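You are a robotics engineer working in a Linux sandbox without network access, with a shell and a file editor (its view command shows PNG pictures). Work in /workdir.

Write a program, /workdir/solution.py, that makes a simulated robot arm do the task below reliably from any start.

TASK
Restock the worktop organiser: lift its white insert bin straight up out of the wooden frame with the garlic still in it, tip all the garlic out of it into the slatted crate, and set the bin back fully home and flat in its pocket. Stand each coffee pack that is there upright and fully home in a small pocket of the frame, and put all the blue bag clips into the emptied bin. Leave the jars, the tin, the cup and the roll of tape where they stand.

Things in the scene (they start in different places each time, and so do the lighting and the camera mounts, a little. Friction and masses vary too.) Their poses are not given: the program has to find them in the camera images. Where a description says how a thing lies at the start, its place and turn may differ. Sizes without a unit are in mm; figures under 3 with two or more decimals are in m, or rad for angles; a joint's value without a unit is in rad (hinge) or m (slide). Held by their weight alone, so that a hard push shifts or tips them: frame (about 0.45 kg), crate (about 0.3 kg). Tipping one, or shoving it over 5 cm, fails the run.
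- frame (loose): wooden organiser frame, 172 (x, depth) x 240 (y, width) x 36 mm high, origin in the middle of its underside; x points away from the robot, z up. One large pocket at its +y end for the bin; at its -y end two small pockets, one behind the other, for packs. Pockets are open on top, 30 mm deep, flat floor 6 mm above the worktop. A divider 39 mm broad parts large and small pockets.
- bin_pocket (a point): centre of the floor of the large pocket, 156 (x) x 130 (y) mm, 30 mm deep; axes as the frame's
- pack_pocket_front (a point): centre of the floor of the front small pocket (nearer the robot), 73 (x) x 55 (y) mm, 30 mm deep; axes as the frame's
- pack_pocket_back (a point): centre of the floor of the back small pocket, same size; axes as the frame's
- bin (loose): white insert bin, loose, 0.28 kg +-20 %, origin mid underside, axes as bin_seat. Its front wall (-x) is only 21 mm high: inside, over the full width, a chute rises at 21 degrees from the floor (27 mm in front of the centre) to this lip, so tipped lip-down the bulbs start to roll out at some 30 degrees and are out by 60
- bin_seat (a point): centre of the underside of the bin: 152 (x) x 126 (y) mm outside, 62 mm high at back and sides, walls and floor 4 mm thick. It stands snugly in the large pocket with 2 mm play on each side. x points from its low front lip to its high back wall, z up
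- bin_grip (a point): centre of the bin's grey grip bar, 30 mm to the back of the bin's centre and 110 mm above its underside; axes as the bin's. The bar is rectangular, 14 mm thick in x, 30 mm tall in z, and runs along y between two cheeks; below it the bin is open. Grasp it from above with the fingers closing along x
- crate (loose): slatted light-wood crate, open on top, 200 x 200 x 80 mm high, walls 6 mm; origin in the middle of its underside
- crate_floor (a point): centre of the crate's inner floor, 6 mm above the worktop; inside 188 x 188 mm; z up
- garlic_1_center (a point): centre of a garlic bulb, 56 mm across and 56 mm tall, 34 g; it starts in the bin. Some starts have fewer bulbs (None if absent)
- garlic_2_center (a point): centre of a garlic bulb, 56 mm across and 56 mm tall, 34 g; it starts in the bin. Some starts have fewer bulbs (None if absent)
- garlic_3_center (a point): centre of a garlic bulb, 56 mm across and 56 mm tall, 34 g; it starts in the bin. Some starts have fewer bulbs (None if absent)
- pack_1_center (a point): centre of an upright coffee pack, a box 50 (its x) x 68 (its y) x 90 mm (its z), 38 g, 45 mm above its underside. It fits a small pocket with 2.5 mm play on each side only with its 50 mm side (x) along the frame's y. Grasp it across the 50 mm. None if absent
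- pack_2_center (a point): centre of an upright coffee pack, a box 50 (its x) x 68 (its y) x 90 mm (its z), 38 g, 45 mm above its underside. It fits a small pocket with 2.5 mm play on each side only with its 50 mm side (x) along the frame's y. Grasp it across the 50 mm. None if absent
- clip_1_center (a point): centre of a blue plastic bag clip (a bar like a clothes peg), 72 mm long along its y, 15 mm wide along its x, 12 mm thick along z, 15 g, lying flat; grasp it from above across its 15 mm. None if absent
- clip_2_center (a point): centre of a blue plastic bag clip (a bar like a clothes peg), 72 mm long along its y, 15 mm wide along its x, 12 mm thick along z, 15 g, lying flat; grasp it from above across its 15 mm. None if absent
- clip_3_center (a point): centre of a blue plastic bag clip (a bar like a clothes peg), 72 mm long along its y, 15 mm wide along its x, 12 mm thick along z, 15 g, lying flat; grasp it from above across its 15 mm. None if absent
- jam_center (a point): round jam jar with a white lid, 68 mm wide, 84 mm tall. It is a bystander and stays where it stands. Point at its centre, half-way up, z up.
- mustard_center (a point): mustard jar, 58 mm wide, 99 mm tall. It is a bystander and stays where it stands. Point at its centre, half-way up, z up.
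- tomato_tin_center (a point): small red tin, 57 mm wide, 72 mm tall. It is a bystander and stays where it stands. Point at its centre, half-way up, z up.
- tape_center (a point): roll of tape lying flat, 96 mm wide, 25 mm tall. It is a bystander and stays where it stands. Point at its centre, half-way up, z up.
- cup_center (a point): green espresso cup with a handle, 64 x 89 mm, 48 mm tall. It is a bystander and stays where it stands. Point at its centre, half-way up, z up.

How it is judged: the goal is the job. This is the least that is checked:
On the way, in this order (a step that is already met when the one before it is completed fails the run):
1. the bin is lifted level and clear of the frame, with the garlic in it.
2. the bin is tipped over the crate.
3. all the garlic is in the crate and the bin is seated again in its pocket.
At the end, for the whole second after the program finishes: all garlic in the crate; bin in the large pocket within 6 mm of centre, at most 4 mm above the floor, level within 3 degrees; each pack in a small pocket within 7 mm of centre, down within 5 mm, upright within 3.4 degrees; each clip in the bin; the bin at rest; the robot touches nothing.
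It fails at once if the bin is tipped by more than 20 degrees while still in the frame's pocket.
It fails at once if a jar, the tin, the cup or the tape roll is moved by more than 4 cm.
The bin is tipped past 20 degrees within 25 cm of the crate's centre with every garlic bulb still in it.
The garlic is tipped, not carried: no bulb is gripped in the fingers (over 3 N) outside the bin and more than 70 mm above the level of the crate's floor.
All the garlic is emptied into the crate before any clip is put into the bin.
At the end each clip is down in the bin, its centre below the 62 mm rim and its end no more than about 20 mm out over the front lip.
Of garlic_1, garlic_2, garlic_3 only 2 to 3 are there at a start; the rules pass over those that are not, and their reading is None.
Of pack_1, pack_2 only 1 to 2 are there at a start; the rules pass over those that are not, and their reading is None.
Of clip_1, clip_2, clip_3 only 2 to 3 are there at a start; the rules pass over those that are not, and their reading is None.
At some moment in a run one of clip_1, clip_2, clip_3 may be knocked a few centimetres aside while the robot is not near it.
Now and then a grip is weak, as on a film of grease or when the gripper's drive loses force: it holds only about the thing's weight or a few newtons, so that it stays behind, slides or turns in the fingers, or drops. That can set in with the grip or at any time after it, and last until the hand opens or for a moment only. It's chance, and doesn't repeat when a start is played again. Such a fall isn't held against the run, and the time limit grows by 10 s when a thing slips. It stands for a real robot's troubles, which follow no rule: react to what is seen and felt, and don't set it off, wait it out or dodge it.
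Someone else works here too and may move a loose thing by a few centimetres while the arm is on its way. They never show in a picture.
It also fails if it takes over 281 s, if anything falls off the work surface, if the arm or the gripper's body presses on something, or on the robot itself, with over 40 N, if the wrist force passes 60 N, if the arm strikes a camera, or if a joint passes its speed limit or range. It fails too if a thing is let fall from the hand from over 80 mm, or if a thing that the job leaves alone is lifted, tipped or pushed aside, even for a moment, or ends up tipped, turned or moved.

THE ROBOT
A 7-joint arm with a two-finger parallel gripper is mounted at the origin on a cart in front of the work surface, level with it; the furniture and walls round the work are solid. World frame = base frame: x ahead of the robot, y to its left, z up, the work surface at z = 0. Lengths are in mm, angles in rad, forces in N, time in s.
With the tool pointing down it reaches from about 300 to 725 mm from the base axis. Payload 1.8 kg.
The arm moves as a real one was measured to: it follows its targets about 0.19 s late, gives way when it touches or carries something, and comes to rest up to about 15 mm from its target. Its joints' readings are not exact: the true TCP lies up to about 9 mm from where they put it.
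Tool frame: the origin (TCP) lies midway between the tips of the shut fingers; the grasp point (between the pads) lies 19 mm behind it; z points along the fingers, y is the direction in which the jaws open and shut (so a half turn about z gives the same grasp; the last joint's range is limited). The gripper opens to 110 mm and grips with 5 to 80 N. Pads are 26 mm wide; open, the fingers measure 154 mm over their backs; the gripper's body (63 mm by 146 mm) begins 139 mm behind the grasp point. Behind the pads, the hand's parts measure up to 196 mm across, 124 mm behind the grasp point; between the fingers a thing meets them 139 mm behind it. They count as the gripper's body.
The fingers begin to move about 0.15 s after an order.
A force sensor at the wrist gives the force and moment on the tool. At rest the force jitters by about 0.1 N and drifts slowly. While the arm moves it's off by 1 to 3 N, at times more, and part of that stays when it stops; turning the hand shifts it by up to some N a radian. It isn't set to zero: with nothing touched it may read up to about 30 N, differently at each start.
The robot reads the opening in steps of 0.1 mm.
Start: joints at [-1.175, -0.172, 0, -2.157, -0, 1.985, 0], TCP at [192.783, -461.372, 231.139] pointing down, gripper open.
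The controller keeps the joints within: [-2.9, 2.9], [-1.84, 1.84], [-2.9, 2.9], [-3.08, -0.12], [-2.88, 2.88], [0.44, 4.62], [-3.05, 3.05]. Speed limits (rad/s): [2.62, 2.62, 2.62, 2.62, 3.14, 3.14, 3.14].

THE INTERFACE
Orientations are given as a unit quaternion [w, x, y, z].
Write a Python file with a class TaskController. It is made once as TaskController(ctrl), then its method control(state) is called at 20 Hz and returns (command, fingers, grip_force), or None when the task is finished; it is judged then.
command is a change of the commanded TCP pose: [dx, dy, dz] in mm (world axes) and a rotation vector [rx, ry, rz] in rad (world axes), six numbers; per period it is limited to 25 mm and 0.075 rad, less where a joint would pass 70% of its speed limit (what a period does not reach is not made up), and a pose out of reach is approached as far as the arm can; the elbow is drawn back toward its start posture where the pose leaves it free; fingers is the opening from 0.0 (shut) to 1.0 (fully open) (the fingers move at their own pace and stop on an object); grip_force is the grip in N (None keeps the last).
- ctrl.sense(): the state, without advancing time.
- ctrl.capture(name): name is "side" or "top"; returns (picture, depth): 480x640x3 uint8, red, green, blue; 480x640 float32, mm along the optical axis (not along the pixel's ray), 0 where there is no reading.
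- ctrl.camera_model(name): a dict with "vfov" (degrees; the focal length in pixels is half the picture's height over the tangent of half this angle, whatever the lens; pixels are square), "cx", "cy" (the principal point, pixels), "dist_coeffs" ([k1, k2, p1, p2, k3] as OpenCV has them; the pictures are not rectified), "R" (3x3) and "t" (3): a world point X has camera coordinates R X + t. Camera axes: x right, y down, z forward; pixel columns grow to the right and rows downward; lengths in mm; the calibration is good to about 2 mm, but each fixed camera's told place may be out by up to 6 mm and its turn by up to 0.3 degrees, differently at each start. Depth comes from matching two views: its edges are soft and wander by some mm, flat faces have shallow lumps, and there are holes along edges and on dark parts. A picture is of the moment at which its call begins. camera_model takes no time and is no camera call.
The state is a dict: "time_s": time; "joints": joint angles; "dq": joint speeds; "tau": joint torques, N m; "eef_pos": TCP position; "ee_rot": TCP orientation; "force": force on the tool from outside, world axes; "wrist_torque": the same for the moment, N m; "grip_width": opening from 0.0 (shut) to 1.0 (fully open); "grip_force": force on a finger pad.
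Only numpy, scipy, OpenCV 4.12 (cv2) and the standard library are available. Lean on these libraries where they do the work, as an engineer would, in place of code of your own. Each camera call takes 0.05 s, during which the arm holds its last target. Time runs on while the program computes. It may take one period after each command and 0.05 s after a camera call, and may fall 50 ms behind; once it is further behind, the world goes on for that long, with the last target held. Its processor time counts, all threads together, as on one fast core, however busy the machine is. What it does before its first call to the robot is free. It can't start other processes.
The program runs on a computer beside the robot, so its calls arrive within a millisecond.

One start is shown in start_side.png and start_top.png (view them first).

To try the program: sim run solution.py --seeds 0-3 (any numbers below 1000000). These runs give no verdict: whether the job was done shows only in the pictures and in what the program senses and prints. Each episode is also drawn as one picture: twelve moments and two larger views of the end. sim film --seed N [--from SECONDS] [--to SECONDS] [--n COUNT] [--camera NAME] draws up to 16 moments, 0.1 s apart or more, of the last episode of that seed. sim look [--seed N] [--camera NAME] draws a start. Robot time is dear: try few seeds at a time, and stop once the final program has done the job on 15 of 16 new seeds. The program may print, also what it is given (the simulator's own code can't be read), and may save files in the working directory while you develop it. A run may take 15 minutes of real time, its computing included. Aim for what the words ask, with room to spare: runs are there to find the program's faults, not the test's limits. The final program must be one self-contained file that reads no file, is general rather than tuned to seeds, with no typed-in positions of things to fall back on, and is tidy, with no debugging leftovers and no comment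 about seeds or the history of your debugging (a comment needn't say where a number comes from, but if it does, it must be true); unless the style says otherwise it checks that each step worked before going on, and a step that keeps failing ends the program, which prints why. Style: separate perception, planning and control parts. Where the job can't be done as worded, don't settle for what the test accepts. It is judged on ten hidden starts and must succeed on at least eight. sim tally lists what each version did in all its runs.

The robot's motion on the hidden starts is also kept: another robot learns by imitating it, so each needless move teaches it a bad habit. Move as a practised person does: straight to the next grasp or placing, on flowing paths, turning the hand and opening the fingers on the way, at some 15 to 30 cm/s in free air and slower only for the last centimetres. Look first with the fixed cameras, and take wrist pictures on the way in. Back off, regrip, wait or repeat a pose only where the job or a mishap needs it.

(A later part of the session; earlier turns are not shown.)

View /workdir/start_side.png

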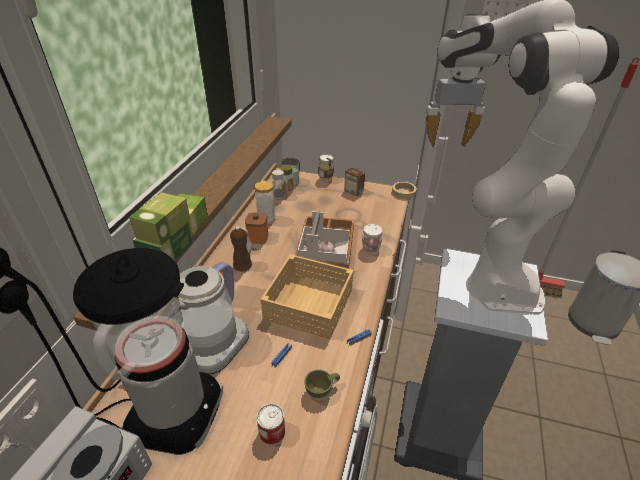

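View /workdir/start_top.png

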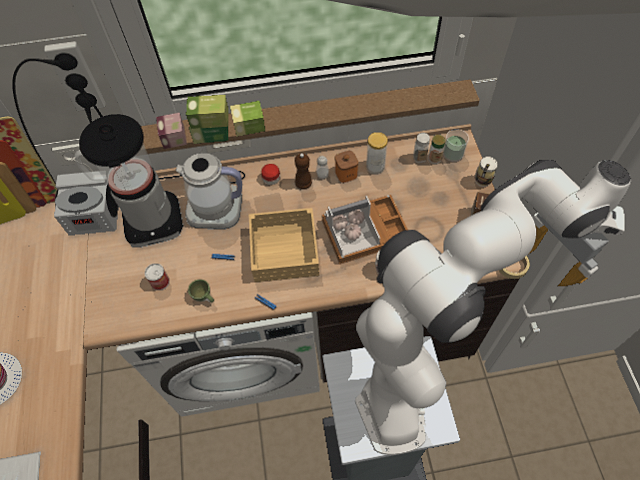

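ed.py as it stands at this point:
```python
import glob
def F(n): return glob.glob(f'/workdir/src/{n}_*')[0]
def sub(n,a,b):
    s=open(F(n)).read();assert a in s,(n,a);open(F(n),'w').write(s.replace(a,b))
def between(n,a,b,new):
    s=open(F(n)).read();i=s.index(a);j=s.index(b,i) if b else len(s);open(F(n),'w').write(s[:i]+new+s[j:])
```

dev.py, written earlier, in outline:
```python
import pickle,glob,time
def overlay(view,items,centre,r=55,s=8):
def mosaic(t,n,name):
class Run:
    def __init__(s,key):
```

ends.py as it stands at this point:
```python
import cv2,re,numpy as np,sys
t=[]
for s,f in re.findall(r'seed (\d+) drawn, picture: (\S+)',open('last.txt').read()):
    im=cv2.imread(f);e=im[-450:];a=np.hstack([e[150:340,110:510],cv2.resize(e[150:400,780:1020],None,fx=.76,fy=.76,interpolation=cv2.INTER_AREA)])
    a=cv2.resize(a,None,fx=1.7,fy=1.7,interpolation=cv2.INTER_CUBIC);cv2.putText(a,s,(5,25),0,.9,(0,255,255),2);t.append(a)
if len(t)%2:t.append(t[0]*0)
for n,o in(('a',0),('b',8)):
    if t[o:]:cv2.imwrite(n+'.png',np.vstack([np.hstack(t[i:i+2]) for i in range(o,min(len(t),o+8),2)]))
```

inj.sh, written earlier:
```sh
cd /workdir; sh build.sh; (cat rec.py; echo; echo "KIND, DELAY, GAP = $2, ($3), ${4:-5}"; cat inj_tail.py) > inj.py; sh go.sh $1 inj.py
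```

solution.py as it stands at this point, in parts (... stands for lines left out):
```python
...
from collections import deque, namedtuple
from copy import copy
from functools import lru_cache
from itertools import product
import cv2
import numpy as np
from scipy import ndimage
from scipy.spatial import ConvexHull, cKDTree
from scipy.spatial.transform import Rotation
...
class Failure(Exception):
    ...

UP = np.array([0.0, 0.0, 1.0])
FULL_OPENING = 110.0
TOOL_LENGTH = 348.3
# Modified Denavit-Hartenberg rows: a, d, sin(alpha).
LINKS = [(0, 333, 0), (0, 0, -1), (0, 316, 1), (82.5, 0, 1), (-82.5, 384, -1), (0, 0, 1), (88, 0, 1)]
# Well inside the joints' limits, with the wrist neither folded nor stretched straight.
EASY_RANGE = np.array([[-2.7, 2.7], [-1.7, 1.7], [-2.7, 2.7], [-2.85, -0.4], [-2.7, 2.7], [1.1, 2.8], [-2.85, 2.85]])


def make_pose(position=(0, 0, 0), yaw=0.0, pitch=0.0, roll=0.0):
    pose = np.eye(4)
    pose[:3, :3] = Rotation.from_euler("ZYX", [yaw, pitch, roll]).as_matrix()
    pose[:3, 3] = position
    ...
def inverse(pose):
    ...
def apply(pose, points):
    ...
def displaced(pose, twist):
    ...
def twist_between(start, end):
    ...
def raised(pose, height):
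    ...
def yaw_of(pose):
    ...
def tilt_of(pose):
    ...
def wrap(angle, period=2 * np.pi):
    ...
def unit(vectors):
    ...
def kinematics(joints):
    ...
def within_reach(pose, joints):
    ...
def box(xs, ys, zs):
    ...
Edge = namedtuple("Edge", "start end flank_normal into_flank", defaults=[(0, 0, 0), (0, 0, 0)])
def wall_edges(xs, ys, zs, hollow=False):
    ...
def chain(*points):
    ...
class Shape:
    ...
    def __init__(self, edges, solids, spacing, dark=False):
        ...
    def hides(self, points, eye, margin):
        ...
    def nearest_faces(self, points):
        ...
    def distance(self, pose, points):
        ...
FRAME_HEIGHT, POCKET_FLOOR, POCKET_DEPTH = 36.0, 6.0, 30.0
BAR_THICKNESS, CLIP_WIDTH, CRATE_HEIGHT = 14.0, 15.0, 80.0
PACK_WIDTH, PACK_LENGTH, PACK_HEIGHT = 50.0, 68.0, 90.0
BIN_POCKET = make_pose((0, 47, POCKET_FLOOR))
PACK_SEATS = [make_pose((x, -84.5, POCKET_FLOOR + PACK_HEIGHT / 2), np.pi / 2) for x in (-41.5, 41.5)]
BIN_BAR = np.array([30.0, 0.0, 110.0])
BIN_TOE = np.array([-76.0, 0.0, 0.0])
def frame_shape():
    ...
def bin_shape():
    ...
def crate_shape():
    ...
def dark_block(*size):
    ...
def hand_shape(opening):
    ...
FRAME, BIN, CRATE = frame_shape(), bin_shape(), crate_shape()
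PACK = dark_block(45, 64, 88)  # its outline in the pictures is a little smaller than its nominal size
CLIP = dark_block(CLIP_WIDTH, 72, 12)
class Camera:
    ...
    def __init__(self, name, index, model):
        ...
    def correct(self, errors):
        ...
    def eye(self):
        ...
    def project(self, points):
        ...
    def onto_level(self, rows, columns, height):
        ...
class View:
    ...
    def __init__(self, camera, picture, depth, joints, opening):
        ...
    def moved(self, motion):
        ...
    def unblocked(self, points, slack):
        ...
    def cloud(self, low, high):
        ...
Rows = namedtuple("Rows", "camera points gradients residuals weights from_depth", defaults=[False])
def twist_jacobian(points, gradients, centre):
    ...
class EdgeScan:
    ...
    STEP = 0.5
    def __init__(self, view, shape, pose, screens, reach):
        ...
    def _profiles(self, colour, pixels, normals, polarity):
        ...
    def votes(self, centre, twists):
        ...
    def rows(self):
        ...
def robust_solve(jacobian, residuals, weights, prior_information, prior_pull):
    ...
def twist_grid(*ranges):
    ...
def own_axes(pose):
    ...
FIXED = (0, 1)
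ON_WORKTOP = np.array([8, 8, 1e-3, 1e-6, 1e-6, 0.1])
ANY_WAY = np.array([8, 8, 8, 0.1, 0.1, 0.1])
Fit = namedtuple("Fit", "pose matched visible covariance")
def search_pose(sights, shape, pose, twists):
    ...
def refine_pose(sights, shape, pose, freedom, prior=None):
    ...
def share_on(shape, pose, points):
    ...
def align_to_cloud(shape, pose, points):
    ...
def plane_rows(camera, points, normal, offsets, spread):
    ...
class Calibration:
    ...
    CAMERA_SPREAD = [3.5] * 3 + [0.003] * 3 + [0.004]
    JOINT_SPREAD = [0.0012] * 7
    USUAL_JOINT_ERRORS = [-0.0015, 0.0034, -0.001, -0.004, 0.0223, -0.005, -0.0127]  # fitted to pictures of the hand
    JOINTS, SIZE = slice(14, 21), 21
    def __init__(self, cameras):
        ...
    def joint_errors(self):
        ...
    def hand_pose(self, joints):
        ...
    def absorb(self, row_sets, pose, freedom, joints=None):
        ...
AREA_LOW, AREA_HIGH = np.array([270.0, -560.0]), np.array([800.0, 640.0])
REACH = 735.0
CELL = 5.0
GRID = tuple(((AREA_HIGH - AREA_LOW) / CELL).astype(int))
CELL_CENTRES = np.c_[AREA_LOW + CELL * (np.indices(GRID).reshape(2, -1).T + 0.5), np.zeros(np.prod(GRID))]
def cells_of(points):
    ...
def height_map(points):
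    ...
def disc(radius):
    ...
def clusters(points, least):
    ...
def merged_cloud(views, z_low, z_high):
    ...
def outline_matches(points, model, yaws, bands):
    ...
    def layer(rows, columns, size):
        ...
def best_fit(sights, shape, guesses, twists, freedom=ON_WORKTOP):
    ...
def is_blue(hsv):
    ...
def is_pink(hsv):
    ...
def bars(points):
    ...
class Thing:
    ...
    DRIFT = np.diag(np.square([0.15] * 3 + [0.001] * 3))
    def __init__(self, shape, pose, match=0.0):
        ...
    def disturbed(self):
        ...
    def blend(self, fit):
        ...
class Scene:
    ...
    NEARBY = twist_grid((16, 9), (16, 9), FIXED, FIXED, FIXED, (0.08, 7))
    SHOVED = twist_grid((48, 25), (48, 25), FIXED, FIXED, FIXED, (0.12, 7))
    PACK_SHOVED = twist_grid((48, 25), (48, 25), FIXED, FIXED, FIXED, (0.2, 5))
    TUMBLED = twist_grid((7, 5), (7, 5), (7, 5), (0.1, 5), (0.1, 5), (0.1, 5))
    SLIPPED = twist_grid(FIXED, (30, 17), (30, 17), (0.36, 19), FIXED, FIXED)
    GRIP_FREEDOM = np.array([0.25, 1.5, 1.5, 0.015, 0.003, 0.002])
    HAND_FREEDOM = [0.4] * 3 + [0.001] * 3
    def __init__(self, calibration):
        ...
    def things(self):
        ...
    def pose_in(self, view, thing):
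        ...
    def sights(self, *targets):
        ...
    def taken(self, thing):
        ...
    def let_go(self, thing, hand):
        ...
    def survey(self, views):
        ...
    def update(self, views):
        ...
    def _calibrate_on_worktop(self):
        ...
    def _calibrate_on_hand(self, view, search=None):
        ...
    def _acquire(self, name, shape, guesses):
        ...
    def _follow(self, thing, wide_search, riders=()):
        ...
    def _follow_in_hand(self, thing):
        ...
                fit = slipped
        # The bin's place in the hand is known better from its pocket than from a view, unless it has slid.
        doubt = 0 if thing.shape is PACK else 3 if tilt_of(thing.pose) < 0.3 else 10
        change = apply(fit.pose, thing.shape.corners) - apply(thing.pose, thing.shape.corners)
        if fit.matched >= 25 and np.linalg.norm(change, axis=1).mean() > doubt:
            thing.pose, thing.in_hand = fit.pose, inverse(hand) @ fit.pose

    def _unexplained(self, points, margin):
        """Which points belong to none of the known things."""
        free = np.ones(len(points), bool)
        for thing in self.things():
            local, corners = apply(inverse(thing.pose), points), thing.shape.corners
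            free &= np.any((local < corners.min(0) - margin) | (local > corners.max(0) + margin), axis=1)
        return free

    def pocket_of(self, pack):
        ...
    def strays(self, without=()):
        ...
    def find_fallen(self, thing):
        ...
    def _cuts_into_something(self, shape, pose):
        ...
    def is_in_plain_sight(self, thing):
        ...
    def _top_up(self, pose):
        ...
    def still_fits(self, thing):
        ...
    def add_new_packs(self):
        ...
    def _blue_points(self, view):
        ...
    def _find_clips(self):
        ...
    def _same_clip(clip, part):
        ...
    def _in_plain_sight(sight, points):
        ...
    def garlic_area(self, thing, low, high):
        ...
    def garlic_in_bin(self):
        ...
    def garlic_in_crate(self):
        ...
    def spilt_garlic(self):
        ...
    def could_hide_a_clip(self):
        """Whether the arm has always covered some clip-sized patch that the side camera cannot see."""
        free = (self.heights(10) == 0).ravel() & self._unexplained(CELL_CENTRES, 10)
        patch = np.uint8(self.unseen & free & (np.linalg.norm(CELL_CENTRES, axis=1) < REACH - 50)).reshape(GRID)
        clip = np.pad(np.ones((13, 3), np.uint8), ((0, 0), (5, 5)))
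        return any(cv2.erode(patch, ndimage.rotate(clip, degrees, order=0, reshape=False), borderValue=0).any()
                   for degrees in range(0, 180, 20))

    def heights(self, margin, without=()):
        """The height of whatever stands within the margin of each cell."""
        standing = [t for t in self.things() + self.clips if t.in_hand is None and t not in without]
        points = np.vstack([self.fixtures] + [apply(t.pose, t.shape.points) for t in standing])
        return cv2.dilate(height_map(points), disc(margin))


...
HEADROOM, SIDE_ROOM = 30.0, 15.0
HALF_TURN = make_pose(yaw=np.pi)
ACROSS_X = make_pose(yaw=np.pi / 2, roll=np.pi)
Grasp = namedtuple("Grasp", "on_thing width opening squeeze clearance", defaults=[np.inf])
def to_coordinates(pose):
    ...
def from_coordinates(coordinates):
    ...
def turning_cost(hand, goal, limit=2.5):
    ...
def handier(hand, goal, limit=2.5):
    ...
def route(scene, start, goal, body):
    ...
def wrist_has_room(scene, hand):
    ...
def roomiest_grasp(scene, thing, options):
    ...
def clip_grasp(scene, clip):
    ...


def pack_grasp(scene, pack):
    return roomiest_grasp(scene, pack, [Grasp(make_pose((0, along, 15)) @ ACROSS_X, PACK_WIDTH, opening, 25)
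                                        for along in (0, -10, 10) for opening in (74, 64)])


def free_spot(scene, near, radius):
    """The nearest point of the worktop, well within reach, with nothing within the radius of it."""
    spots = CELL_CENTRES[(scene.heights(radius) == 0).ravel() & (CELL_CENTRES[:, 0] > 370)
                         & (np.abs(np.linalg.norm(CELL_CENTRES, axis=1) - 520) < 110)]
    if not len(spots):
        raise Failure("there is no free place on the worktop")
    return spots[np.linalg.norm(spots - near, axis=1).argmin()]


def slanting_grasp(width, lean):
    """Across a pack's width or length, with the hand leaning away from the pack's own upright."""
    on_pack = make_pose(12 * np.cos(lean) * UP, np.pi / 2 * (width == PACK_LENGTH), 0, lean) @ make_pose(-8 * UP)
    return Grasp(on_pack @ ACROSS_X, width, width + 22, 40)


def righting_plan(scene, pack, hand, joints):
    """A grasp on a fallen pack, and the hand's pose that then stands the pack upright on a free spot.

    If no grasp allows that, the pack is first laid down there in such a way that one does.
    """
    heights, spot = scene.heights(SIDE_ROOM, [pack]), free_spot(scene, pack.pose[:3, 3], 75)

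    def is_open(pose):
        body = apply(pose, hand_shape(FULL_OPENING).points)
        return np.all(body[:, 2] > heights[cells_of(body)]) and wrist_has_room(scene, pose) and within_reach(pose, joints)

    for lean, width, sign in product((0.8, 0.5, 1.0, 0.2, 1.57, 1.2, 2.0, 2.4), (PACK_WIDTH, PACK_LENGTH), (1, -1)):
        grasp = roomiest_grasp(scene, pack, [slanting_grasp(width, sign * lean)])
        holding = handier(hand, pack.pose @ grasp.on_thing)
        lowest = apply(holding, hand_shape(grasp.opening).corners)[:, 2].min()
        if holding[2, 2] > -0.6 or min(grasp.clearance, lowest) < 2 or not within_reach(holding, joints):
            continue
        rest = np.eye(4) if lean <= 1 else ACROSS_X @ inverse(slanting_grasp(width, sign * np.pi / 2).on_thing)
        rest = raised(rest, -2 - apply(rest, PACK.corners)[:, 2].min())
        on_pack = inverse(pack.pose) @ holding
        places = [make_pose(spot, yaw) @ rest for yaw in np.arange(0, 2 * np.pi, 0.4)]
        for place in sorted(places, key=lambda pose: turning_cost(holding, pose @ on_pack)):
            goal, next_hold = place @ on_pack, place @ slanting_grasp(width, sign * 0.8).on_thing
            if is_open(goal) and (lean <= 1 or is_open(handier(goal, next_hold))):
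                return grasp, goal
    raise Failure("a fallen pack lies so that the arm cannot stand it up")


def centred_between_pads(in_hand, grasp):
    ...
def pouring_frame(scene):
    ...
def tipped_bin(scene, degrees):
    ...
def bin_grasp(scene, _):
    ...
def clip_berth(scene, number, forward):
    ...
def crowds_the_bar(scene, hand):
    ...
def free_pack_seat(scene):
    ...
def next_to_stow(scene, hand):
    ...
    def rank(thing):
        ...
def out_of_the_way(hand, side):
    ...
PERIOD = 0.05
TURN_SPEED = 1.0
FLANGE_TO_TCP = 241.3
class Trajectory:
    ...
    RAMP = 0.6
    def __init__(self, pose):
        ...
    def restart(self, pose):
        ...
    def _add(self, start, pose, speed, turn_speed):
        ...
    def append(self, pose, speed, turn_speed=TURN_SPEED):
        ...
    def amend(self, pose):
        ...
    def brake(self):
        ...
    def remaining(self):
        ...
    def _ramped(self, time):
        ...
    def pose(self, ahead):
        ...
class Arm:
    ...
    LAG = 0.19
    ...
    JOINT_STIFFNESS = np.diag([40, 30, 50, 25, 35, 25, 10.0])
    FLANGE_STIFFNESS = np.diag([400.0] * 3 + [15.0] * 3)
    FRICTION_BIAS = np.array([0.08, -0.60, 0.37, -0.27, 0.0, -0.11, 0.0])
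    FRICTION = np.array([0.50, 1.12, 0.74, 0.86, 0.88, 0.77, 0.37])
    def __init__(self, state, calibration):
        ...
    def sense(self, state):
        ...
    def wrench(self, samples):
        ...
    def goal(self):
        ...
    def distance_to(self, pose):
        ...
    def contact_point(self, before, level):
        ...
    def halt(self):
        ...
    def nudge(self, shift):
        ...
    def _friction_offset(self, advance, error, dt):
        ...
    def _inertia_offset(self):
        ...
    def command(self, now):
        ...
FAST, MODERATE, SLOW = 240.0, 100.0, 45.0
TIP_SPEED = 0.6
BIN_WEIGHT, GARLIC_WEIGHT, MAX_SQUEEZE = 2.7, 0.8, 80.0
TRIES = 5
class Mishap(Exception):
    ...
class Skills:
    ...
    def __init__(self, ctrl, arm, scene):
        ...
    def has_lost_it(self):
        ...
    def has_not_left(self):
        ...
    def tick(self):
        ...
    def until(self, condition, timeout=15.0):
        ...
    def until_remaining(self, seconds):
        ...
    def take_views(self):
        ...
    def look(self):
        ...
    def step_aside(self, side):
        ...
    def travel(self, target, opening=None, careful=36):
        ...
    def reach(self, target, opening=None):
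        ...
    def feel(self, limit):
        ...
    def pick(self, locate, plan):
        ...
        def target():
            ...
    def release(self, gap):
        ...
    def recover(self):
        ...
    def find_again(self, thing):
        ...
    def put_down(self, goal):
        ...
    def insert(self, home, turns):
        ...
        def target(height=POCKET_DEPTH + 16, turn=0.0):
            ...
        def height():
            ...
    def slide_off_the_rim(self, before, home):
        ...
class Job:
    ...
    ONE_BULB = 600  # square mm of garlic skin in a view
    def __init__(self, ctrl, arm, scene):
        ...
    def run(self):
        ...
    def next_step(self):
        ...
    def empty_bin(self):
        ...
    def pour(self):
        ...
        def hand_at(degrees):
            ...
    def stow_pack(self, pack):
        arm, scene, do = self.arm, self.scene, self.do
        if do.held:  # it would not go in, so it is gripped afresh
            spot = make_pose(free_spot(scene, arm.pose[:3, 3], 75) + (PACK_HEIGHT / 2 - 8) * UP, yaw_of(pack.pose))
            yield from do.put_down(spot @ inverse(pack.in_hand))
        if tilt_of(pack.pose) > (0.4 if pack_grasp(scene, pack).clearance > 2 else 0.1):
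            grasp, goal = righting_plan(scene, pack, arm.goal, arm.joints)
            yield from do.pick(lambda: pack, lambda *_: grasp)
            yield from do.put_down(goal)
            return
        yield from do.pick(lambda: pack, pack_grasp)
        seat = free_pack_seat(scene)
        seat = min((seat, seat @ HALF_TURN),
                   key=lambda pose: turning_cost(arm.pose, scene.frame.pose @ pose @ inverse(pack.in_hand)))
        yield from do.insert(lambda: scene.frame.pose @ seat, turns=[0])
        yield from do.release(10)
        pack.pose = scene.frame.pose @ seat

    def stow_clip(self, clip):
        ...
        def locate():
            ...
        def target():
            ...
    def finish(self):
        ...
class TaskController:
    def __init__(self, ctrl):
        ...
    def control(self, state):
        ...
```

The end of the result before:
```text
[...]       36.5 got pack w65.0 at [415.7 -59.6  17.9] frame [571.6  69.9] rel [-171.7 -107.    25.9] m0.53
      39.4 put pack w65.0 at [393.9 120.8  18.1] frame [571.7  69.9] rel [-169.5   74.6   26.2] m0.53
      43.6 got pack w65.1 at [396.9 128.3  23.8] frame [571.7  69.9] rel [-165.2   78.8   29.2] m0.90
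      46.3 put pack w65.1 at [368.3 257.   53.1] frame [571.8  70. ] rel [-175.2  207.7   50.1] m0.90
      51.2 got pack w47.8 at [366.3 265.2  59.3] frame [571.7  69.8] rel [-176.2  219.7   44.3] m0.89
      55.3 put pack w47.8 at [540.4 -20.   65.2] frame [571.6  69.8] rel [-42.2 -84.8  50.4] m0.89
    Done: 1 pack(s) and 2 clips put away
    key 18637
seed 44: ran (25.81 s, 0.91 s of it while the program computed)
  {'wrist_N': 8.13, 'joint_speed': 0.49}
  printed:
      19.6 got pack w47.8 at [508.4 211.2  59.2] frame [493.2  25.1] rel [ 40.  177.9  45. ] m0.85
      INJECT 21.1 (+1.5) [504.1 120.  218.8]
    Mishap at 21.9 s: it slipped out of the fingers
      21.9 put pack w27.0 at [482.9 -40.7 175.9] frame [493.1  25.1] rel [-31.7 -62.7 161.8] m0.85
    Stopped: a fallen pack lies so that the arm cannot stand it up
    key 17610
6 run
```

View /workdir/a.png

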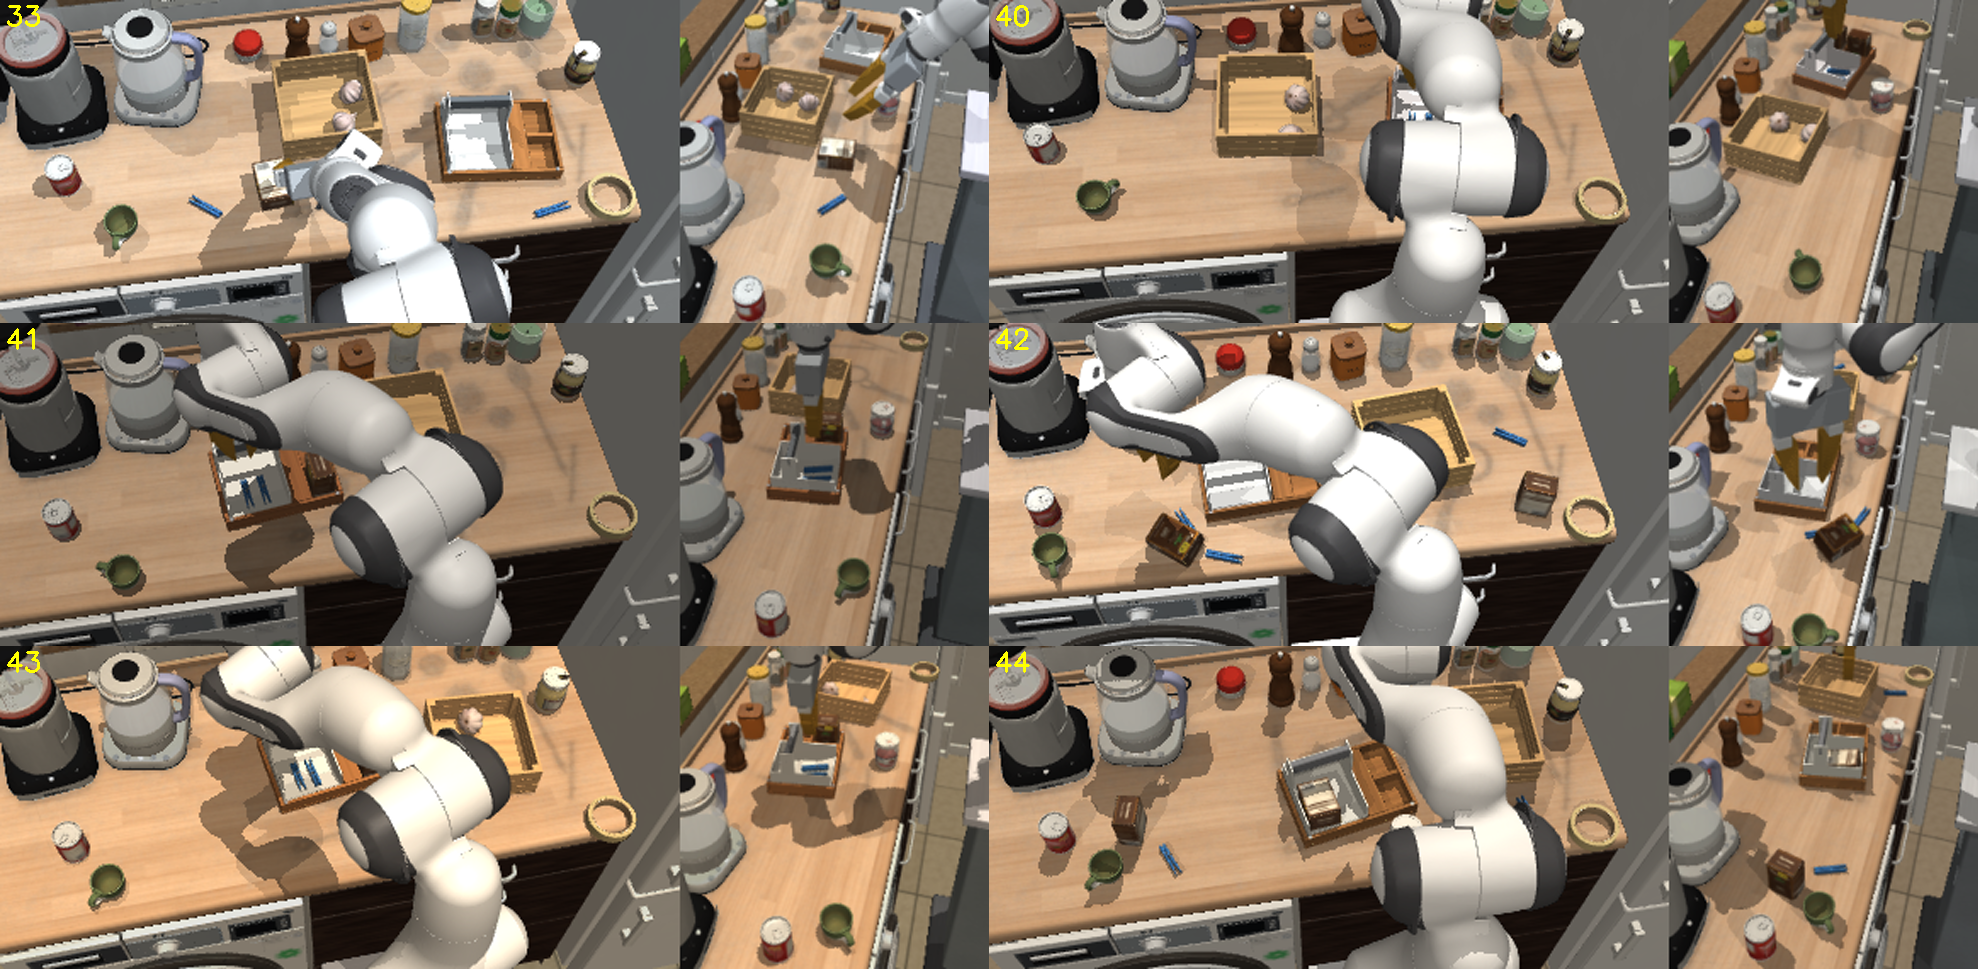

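```bash
cd /workdir && python - <<'E'
from ed import *
sub(1,"[-2.85, -0.4], [-2.7, 2.7], [1.1, 2.8]","[-2.85, -0.4], [-1.4, 1.4], [1.1, 2.8]")
sub(4,"""    spots = CELL_CENTRES[(scene.heights(radius) == 0).ravel() & (CELL_CENTRES[:, 0] > 370)
                         & (np.abs(np.linalg.norm(CELL_CENTRES, axis=1) - 520) < 110)]""","""    handy = (CELL_CENTRES[:, 0] > 370) & (np.abs(np.linalg.norm(CELL_CENTRES, axis=1) - 530) < 90)
    spots = CELL_CENTRES[handy & scene.bare_cells(radius)]""")
sub(3,"""        free = (self.heights(10) == 0).ravel() & self._unexplained(CELL_CENTRES, 10)
        patch = np.uint8(self.unseen & free & (np.linalg.norm(CELL_CENTRES, axis=1) < REACH - 50)).reshape(GRID)
""","""        reachable = np.linalg.norm(CELL_CENTRES, axis=1) < REACH - 50
        patch = np.uint8(self.unseen & self.bare_cells(10) & reachable).reshape(GRID)
""")
sub(3,"    def heights(self",'''    def bare_cells(self, margin):
        """Which cells show bare worktop for the margin all round."""
        return (self.heights(margin) == 0).ravel() & self._unexplained(CELL_CENTRES, 10)

    def heights(self''')
E
cat > t5.py <<'E'
from dev import *
for key in '13238','17610':
    r=Run(key);s0=r.scene(0);sv=Scene(r.cal);sv.survey(s0.views)
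    sc=r.scene(len(r.times)-1);sc.fixtures=sv.fixtures;H=r.log[-1][3];q=r.log[-1][0]['joints']
    p=max(sc.packs,key=lambda p:tilt_of(p.pose));print(p.pose)
    for lean,w,sg in product((0.8, 1.0, 1.57, 1.2, 2.0), (PACK_WIDTH, PACK_LENGTH), (1, -1)):
        g=roomiest_grasp(sc,p,[slanting_grasp(w,sg*lean)]);h=handier(H,p.pose@g.on_thing)
        if h[2,2]<-.6: print(lean,w,sg,'%.2f %.1f %.1f'%(h[2,2],g.clearance,apply(h, hand_shape(g.opening).corners)[:, 2].min()),within_reach(h,q))
    try: t=time.time();print(righting_plan(sc,p,H,q),time.time()-t)
    except Failure as e: print(e)
E
python t5.py
```

```text
[[  0.16  -0.79   0.6  369.08]
 [ -0.12   0.58   0.8  360.09]
 [ -0.98  -0.21  -0.    30.87]
 [  0.     0.     0.     1.  ]]
0.8 68.0 -1 -0.70 11.1 6.2 True
1.0 68.0 -1 -0.82 11.5 7.2 True
1.57 68.0 -1 -0.98 16.8 12.8 True
1.2 68.0 -1 -0.91 13.1 8.7 True
2.0 68.0 -1 -0.89 11.0 8.3 False
there is no free place on the worktop
[[ -0.2    0.14  -0.97 459.04]
 [ -0.03  -0.99  -0.13  87.72]
 [ -0.98   0.     0.2   46.28]
 [  0.     0.     0.     1.  ]]
0.8 68.0 -1 -0.84 -6.0 34.0 False
1.0 68.0 -1 -0.93 -5.3 35.2 False
1.57 68.0 -1 -0.98 -6.3 35.6 True
1.2 68.0 -1 -0.99 -5.2 36.9 True
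2.0 68.0 -1 -0.81 -10.9 30.9 True
a fallen pack lies so that the arm cannot stand it up
```

```bash
cd /workdir && python - <<'E'
from ed import *
between(4,"def free_spot","def righting_plan",'''def free_spot(scene, thing):
    """A roomy place on the worktop for the thing, near it and well within reach."""
    room = CELL * ndimage.distance_transform_edt(scene.bare_cells(0, [thing]).reshape(GRID)).ravel()
    handy = (CELL_CENTRES[:, 0] > 350) & (np.abs(np.linalg.norm(CELL_CENTRES, axis=1) - 530) < 90) & (room > 55)
    if not handy.any():
        raise Failure("there is no free place on the worktop")
    spots = CELL_CENTRES[handy]
    return spots[(np.linalg.norm(spots - thing.pose[:3, 3], axis=1) - 15 * np.minimum(room[handy], 80)).argmin()]


def slanting_grasp(width, lean, depth=8, gap=22):
    """Across a pack's width or length, with the hand leaning away from the pack's own upright."""
    on_pack = make_pose(12 * np.cos(lean) * UP, np.pi / 2 * (width == PACK_LENGTH), 0, lean) @ make_pose(-depth * UP)
    return Grasp(on_pack @ ACROSS_X, width, width + gap, 40)


''')
sub(4,"free_spot(scene, pack.pose[:3, 3], 75)","free_spot(scene, pack)")
sub(6,"free_spot(scene, arm.pose[:3, 3], 75)","free_spot(scene, pack)")
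sub(4,"[slanting_grasp(width, sign * lean)])","[slanting_grasp(width, sign * lean, *fit) for fit in ((8, 22), (-8, 10))])")
sub(4,"min(grasp.clearance, lowest) < 2 or","grasp.clearance < 0 or lowest < 2 or")
sub(3,"def bare_cells(self, margin):","def bare_cells(self, margin, without=()):")
sub(3,"(self.heights(margin) == 0).ravel() & self._unexplained(CELL_CENTRES, 10)","(self.heights(margin, without) == 0).ravel() & self._unexplained(CELL_CENTRES, margin, without)")
sub(3,"def _unexplained(self, points, margin):","def _unexplained(self, points, margin, without=()):")
sub(3,"""        free = np.ones(len(points), bool)
        for thing in self.things():""","""        free = np.ones(len(points), bool)
        for thing in set(self.things()) - set(without):""")
E
python t5.py; sh inj.sh 33,42,44 PACK 0.7,3.0 | grep -v 'clip w\|bin w'; rm data/r*;  sh inj.sh 45-52 BIN 0.9,8.5 | grep -v 'clip w\|pack w'; python ends.py
```

View /workdir/a.png

```text
[[  0.16  -0.79   0.6  369.08]
 [ -0.12   0.58   0.8  360.09]
 [ -0.98  -0.21  -0.    30.87]
 [  0.     0.     0.     1.  ]]
0.8 68.0 -1 -0.70 11.1 6.2 True
1.0 68.0 -1 -0.82 11.5 7.2 True
1.57 68.0 -1 -0.98 16.8 12.8 True
1.2 68.0 -1 -0.91 13.1 8.7 True
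2.0 68.0 -1 -0.89 11.0 8.3 False
(Grasp(on_thing=array([[-0.7 ,  0.  ,  0.72,  5.74],
       [ 0.  ,  1.  , -0.  , -0.  ],
       [-0.72,  0.  , -0.7 ,  2.79],
       [ 0.  ,  0.  ,  0.  ,  1.  ]]), width=68.0, opening=90.0, squeeze=40, clearance=np.float64(11.069474765364589)), array([[  0.67,  -0.28,   0.69, 363.01],
       [ -0.19,  -0.96,  -0.2 , 410.9 ],
       [  0.72,   0.  ,  -0.7 ,  44.79],
       [  0.  ,   0.  ,   0.  ,   1.  ]])) 0.07449960708618164
[[ -0.2    0.14  -0.97 459.04]
 [ -0.03  -0.99  -0.13  87.72]
 [ -0.98   0.     0.2   46.28]
 [  0.     0.     0.     1.  ]]
0.8 68.0 -1 -0.84 -6.0 34.0 False
1.0 68.0 -1 -0.93 -5.3 35.2 False
1.57 68.0 -1 -0.98 -6.3 35.6 True
1.2 68.0 -1 -0.99 -5.2 36.9 True
2.0 68.0 -1 -0.81 -10.9 30.9 True
a fallen pack lies so that the arm cannot stand it up
seed 33: ran (93.09 s, 1.94 s of it while the program computed)
  {'wrist_N': 12.23, 'joint_speed': 0.57}; upsets: ['crate was moved 18 mm at 6.5 s', 'clip_2 knocked at 65.8 s']
  printed:
      19.1 got pack w47.8 at [530.5 397.2  58.7] frame [ 494.8 -259.8] rel [-28.2 657.4  45. ] m0.93
      INJECT 20.2 (+1.1) [530.8 300.5 131.2]
    Mishap at 21.0 s: it slipped out of the fingers
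      21.0 put pack w27.0 at [505.7 110.8 180.1] frame [ 494.8 -259.8] rel [-25.3 370.  166.4] m0.93
      26.7 got pack w65.3 at [450.4 208.8  17.2] frame [ 494.9 -259.9] rel [-91.  460.3  25.5] m0.82
      29.0 put pack w65.3 at [436.5 209.   17.7] frame [ 495. -260.] rel [-105.3  461.5   26. ] m0.82
      33.3 got pack w65.4 at [436.6 212.4  20.4] frame [ 494.9 -260. ] rel [-103.7  462.7   26.4] m0.86
      35.9 put pack w65.4 at [432.  219.9  47.3] frame [ 494.9 -260. ] rel [-105.   467.8   45.6] m0.86
      40.8 got pack w47.8 at [436.7 223.6  59.4] frame [ 495.  -260.1] rel [-106.2  474.9   43.9] m0.92
    DBG contact [0.6 0.2] [-1.1 -0.7  6.9] [ 449.3 -337.9   95. ]
    DBG contact [0.9 0.3] [-1.1  0.5  3.8] [ 450.  -338.1   95.2]
    It stopped 26 mm above the pocket's floor; lifting it to look again
    Mishap at 48.0 s: it does not go into its pocket
      51.6 put pack w46.0 at [452.6 -55.4  56.6] frame [ 495.3 -260.3] rel [-63.3 199.8  44.8] m0.92
      55.0 got pack w47.8 at [452.  -55.2  59.1] frame [ 495.3 -260.3] rel [-62.4 199.1  45.2] m0.86
      59.5 put pack w47.8 at [ 444.6 -337.9   64.9] frame [ 495.3 -260.3] rel [-42.  -82.1  50.4] m0.86
    Mishap at 63.5 s: the grip gave way
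    Mishap at 70.8 s: the grip gave way
    Mishap at 71.0 s: it slipped out of the fingers
    DBG look around True False
    DBG look around True False
    Stopped: a clip or a pack that should be there cannot be found
    key 16379
seed 42: ran (110.12 s, 3.22 s of it while the program computed)
  {'wrist_N': 9.31, 'joint_speed': 0.67}; upsets: ['clip_1 knocked at 34.3 s']
  printed:
      19.7 got pack w47.8 at [412.9 468.9  59.1] frame [510.9 186.7] rel [-73.9 288.7  45. ] m0.88
      INJECT 20.5 (+0.7) [419.7 455.6  88.4]
    Mishap at 21.2 s: it slipped out of the fingers
      21.3 put pack w27.0 at [437.2 363.3 144.5] frame [510.9 186.7] rel [-58.6 180.9 130.4] m0.88
    Mishap at 27.4 s: the fingers met something on the way down
      36.0 got pack w47.7 at [ 385.3 -351.5   64.2] frame [511.  186.5] rel [-169.6 -528.2   45. ] m0.81
    DBG contact [ 2.2 -0.9] [-1.1  0.3  3.1] [487.   98.   99.3]
    DBG contact [ 5.7 -0.4] [-0.5  1.5  1.9] [487.1  97.2  99.2]
    DBG contact [5.5 0.3] [-1.   1.8  2.5] [487.2  97.   99.2]
    DBG contact [4.5 0.1] [-1.3  1.6  2.7] [487.8  96.6  99.2]
    DBG contact [3.7 0.5] [-1.4  1.7  2.7] [488.4  96.2  99.3]
    It stopped 28 mm above the pocket's floor; lifting it to look again
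    Mishap at 45.1 s: it does not go into its pocket
      48.0 put pack w47.7 at [ 529.2 -113.   113.7] frame [511.4 185.9] rel [ -10.9 -299.6   93.7] m0.81
    Mishap at 51.7 s: the fingers closed to 11 mm instead of 50 mm
      60.1 got pack w65.1 at [371.  359.7  30.1] frame [511.4 185.9] rel [-127.5  185.7   30.5] m0.93
      63.4 put pack w65.1 at [360.2 395.1  48.1] frame [511.4 185.9] rel [-133.5  221.6   46.8] m0.93
      68.1 got pack w47.8 at [359.9 397.5  58.8] frame [511.4 186. ] rel [-132.4  222.2   42.6] m0.86
      72.9 put pack w47.8 at [478.3  97.3  64.7] frame [511.4 186. ] rel [-41.2 -85.6  49.7] m0.86
      76.4 got pack w47.9 at [ 579.2 -134.1   64.3] frame [511.3 185.9] rel [  39.1 -325.1   48.1] m0.53
      81.4 put pack w47.9 at [560.9 105.3  64.1] frame [511.3 186. ] rel [ 41.2 -84.7  49.2] m0.53
    Done: 2 pack(s) and 3 clips put away
    key 13238
seed 44: ran (25.82 s, 0.92 s of it while the program computed)
  {'wrist_N': 8.1, 'joint_speed': 0.49}
  printed:
      19.6 got pack w47.8 at [508.3 211.1  59.2] frame [493.1  25.1] rel [ 40.  177.8  45. ] m0.86
      INJECT 21.1 (+1.5) [504.  120.  218.8]
    Mishap at 21.9 s: it slipped out of the fingers
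      21.9 put pack w27.0 at [483.  -40.6 175.8] frame [493.1  25.1] rel [-31.8 -62.7 161.7] m0.86
    Stopped: a fallen pack lies so that the arm cannot stand it up
    key 17610
3 run
seed 45: ran (63.93 s, 0.68 s of it while the program computed)
  {'wrist_N': 7.06, 'joint_speed': 0.51}; upsets: ['clip_1 knocked at 52.4 s']
  printed:
      6.0 got bin w11.7 at [614.4 186.   92.6] frame [590.4 134.4] rel [-0.1 47.   6. ] m0.00
      INJECT 10.2 (+4.2) [ 520.2 -159.6  206.8]
      15.7 put bin w11.6 at [614.4 186.2  95.3] frame [590.6 134. ] rel [ 0.1 47.8  8.6] m0.00
    Done: 2 pack(s) and 3 clips put away
    key 16140
seed 46: ran (71.68 s, 1.38 s of it while the program computed)
  {'wrist_N': 7.17, 'joint_speed': 0.51}; upsets: ['clip_2 knocked at 59.6 s']
  printed:
      5.8 got bin w11.7 at [615.2 179.   92.7] frame [587.3 129.5] rel [-0.1 46.7  6. ] m0.00
      INJECT 12.3 (+6.4) [ 627.2 -145.5  241. ]
    Mishap at 13.1 s: it slipped out of the fingers
      13.2 put bin w2.8 at [610.8  40.9 203.8] frame [588.1 129.3] rel [  27.5 -107.3   83.1] m0.00
      23.4 got bin w11.2 at [644.6 -59.7 106.6] frame [588.2 129.5] rel [  26.3 -149.    27.1] m0.78
    DBG contact [ 0.3 -0.7] [-2.4  0.5  5.9] [618.  176.8 122.1]
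    DBG contact [ 0.1 -1.7] [ 0.3 -0.3  2.1] [616.8 177.3 122.5]
    DBG contact [ 0.4 -1.2] [ 0.3 -0.5  2.6] [616.6 177.7 122.4]
      30.9 put bin w11.2 at [615.  179.1  94. ] frame [588.1 129.6] rel [ 0.4 49.6  5.6] m0.78
    Done: 1 pack(s) and 3 clips put away
    key 17541
seed 47: ran (65.85 s, 1.7 s of it while the program computed)
  {'wrist_N': 8.13, 'joint_speed': 0.51}; upsets: ['clip_1 knocked at 55.7 s']
  printed:
      5.5 got bin w11.7 at [555.4 148.8  92.7] frame [517.6 107.4] rel [ 0.1 47.   6. ] m0.00
      INJECT 12.3 (+6.7) [545.6   7.5 210.3]
    Mishap at 13.1 s: it slipped out of the fingers
      13.2 put bin w0.4 at [555.6 146.2 152.9] frame [517.8 107.3] rel [ 3.2 45.4 65.5] m0.00
      23.3 got bin w11.7 at [572.5  69.  123.1] frame [518.1 107.4] rel [ 30.4 -21.7  36. ] m0.74
      26.6 put bin w11.7 at [555.1 148.9  93.1] frame [518.  107.4] rel [ 0.2 46.5  6. ] m0.74
    Done: 1 pack(s) and 3 clips put away
    key 17832
seed 48: ran (85.62 s, 1.62 s of it while the program computed)
  {'wrist_N': 8.23, 'joint_speed': 0.53}; upsets: ['crate was moved 16 mm at 7.3 s']
  printed:
      5.5 got bin w11.7 at [612.5  98.9  92.8] frame [586.   49.4] rel [-0.  46.9  6. ] m0.00
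      INJECT 8.8 (+3.2) [ 618.  -315.4  197.6]
    Mishap at 9.6 s: it slipped out of the fingers
      9.6 put bin w2.9 at [ 614.9 -280.8  209.4] frame [586.1  49.4] rel [  -0.2 -367.2  124.9] m0.00
      21.9 got bin w11.7 at [ 619.2 -272.9  144.3] frame [586.1  49.5] rel [   5.4 -362.9   60.8] m0.76
    DBG contact [0.5 0.7] [-0.5 -0.8  5.2] [613.   99.9 123.2]
      31.8 put bin w11.7 at [613.5  95.5  94.8] frame [586.1  49.7] rel [ 0.3 43.4  8. ] m0.76
    Mishap at 71.8 s: the grip gave way
    Done: 2 pack(s) and 3 clips put away
    key 17782
seed 49: ran (61.71 s, 1.16 s of it while the program computed)
  {'wrist_N': 8.16, 'joint_speed': 0.51}; upsets: ['crate was moved 26 mm at 15.0 s']
  printed:
      5.7 got bin w11.7 at [569.2 172.1  92.6] frame [540.7 123.6] rel [-0.1 47.   6. ] m0.00
      INJECT 7.0 (+1.3) [576.7 116.4 169. ]
    Mishap at 7.8 s: it slipped out of the fingers
      7.8 put bin w2.9 at [598.9 -64.8 205.6] frame [541.3 124.2] rel [  30.3 -169.1  118.7] m0.00
      13.1 got bin w11.7 at [599.5  49.3 123.7] frame [541.3 124.4] rel [ 27.1 -67.   36.4] m0.69
      22.7 put bin w11.7 at [569.5 174.8  93.7] frame [541.1 124.2] rel [ 0.9 48.2  6.4] m0.69
    Done: 1 pack(s) and 3 clips put away
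    key 15946
seed 50: ran (21.21 s, 1.71 s of it while the program computed)
  {'wrist_N': 3.9, 'joint_speed': 0.22}
  printed:
      5.5 got bin w11.7 at [537.5 104.8  92.7] frame [516.1  52.6] rel [ 0.3 47.1  6. ] m0.00
      INJECT 7.3 (+1.8) [553.2 -78.2 198.1]
    Mishap at 8.0 s: it slipped out of the fingers
      8.1 put bin w2.9 at [ 568.6 -254.8  207.7] frame [516.7  53. ] rel [  -8.3 -283.   120.7] m0.00
    Stopped: a thing that fell cannot be found again
    key 15941
seed 51: ran (52.73 s, 0.53 s of it while the program computed)
  {'wrist_N': 7.98, 'joint_speed': 0.53}
  printed:
      4.8 got bin w11.7 at [561.  -82.7  92.3] frame [ 525.6 -124.9] rel [ 0.  46.8  6. ] m0.00
      INJECT 10.0 (+5.2) [581.  128.5 200.7]
      14.4 put bin w11.6 at [560.6 -82.3  93.7] frame [ 526.2 -124.8] rel [-0.8 46.9  7.4] m0.00
    Mishap at 19.0 s: the grip gave way
    Done: 1 pack(s) and 3 clips put away
    key 15040
seed 52: ran (73.65 s, 1.8 s of it while the program computed)
  {'wrist_N': 6.75, 'joint_speed': 0.66}; upsets: ['clip_1 knocked at 20.8 s']
  printed:
      4.4 got bin w11.7 at [ 554.9 -193.5   92.6] frame [ 516.5 -232.8] rel [ 0. 47.  6.] m0.00
      INJECT 10.8 (+6.3) [550.  -77.2 240.1]
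    Mishap at 11.5 s: it slipped out of the fingers
      11.6 put bin w2.9 at [ 545.  -152.1  205.5] frame [ 516.6 -232.3] rel [ -1.2  81.  114.8] m0.00
      23.4 got bin w11.7 at [ 561.1 -173.4  133.4] frame [ 516.4 -232.4] rel [ 8.6 85.4 46.3] m0.67
      27.5 put bin w11.7 at [ 554.7 -191.1   92.9] frame [ 516.5 -232.8] rel [-0.7 47.2  5.6] m0.67
    Mishap at 59.3 s: the fingers met something on the way down
    Mishap at 62.6 s: the fingers met something on the way down
    Mishap at 65.7 s: the fingers met something on the way down
    Mishap at 68.8 s: the fingers met something on the way down
    Mishap at 72.2 s: the fingers closed to 2 mm instead of 15 mm
    Stopped: a step failed 5 times running: the fingers closed to 2 mm instead of 15 mm
    key 16216
8 run
```

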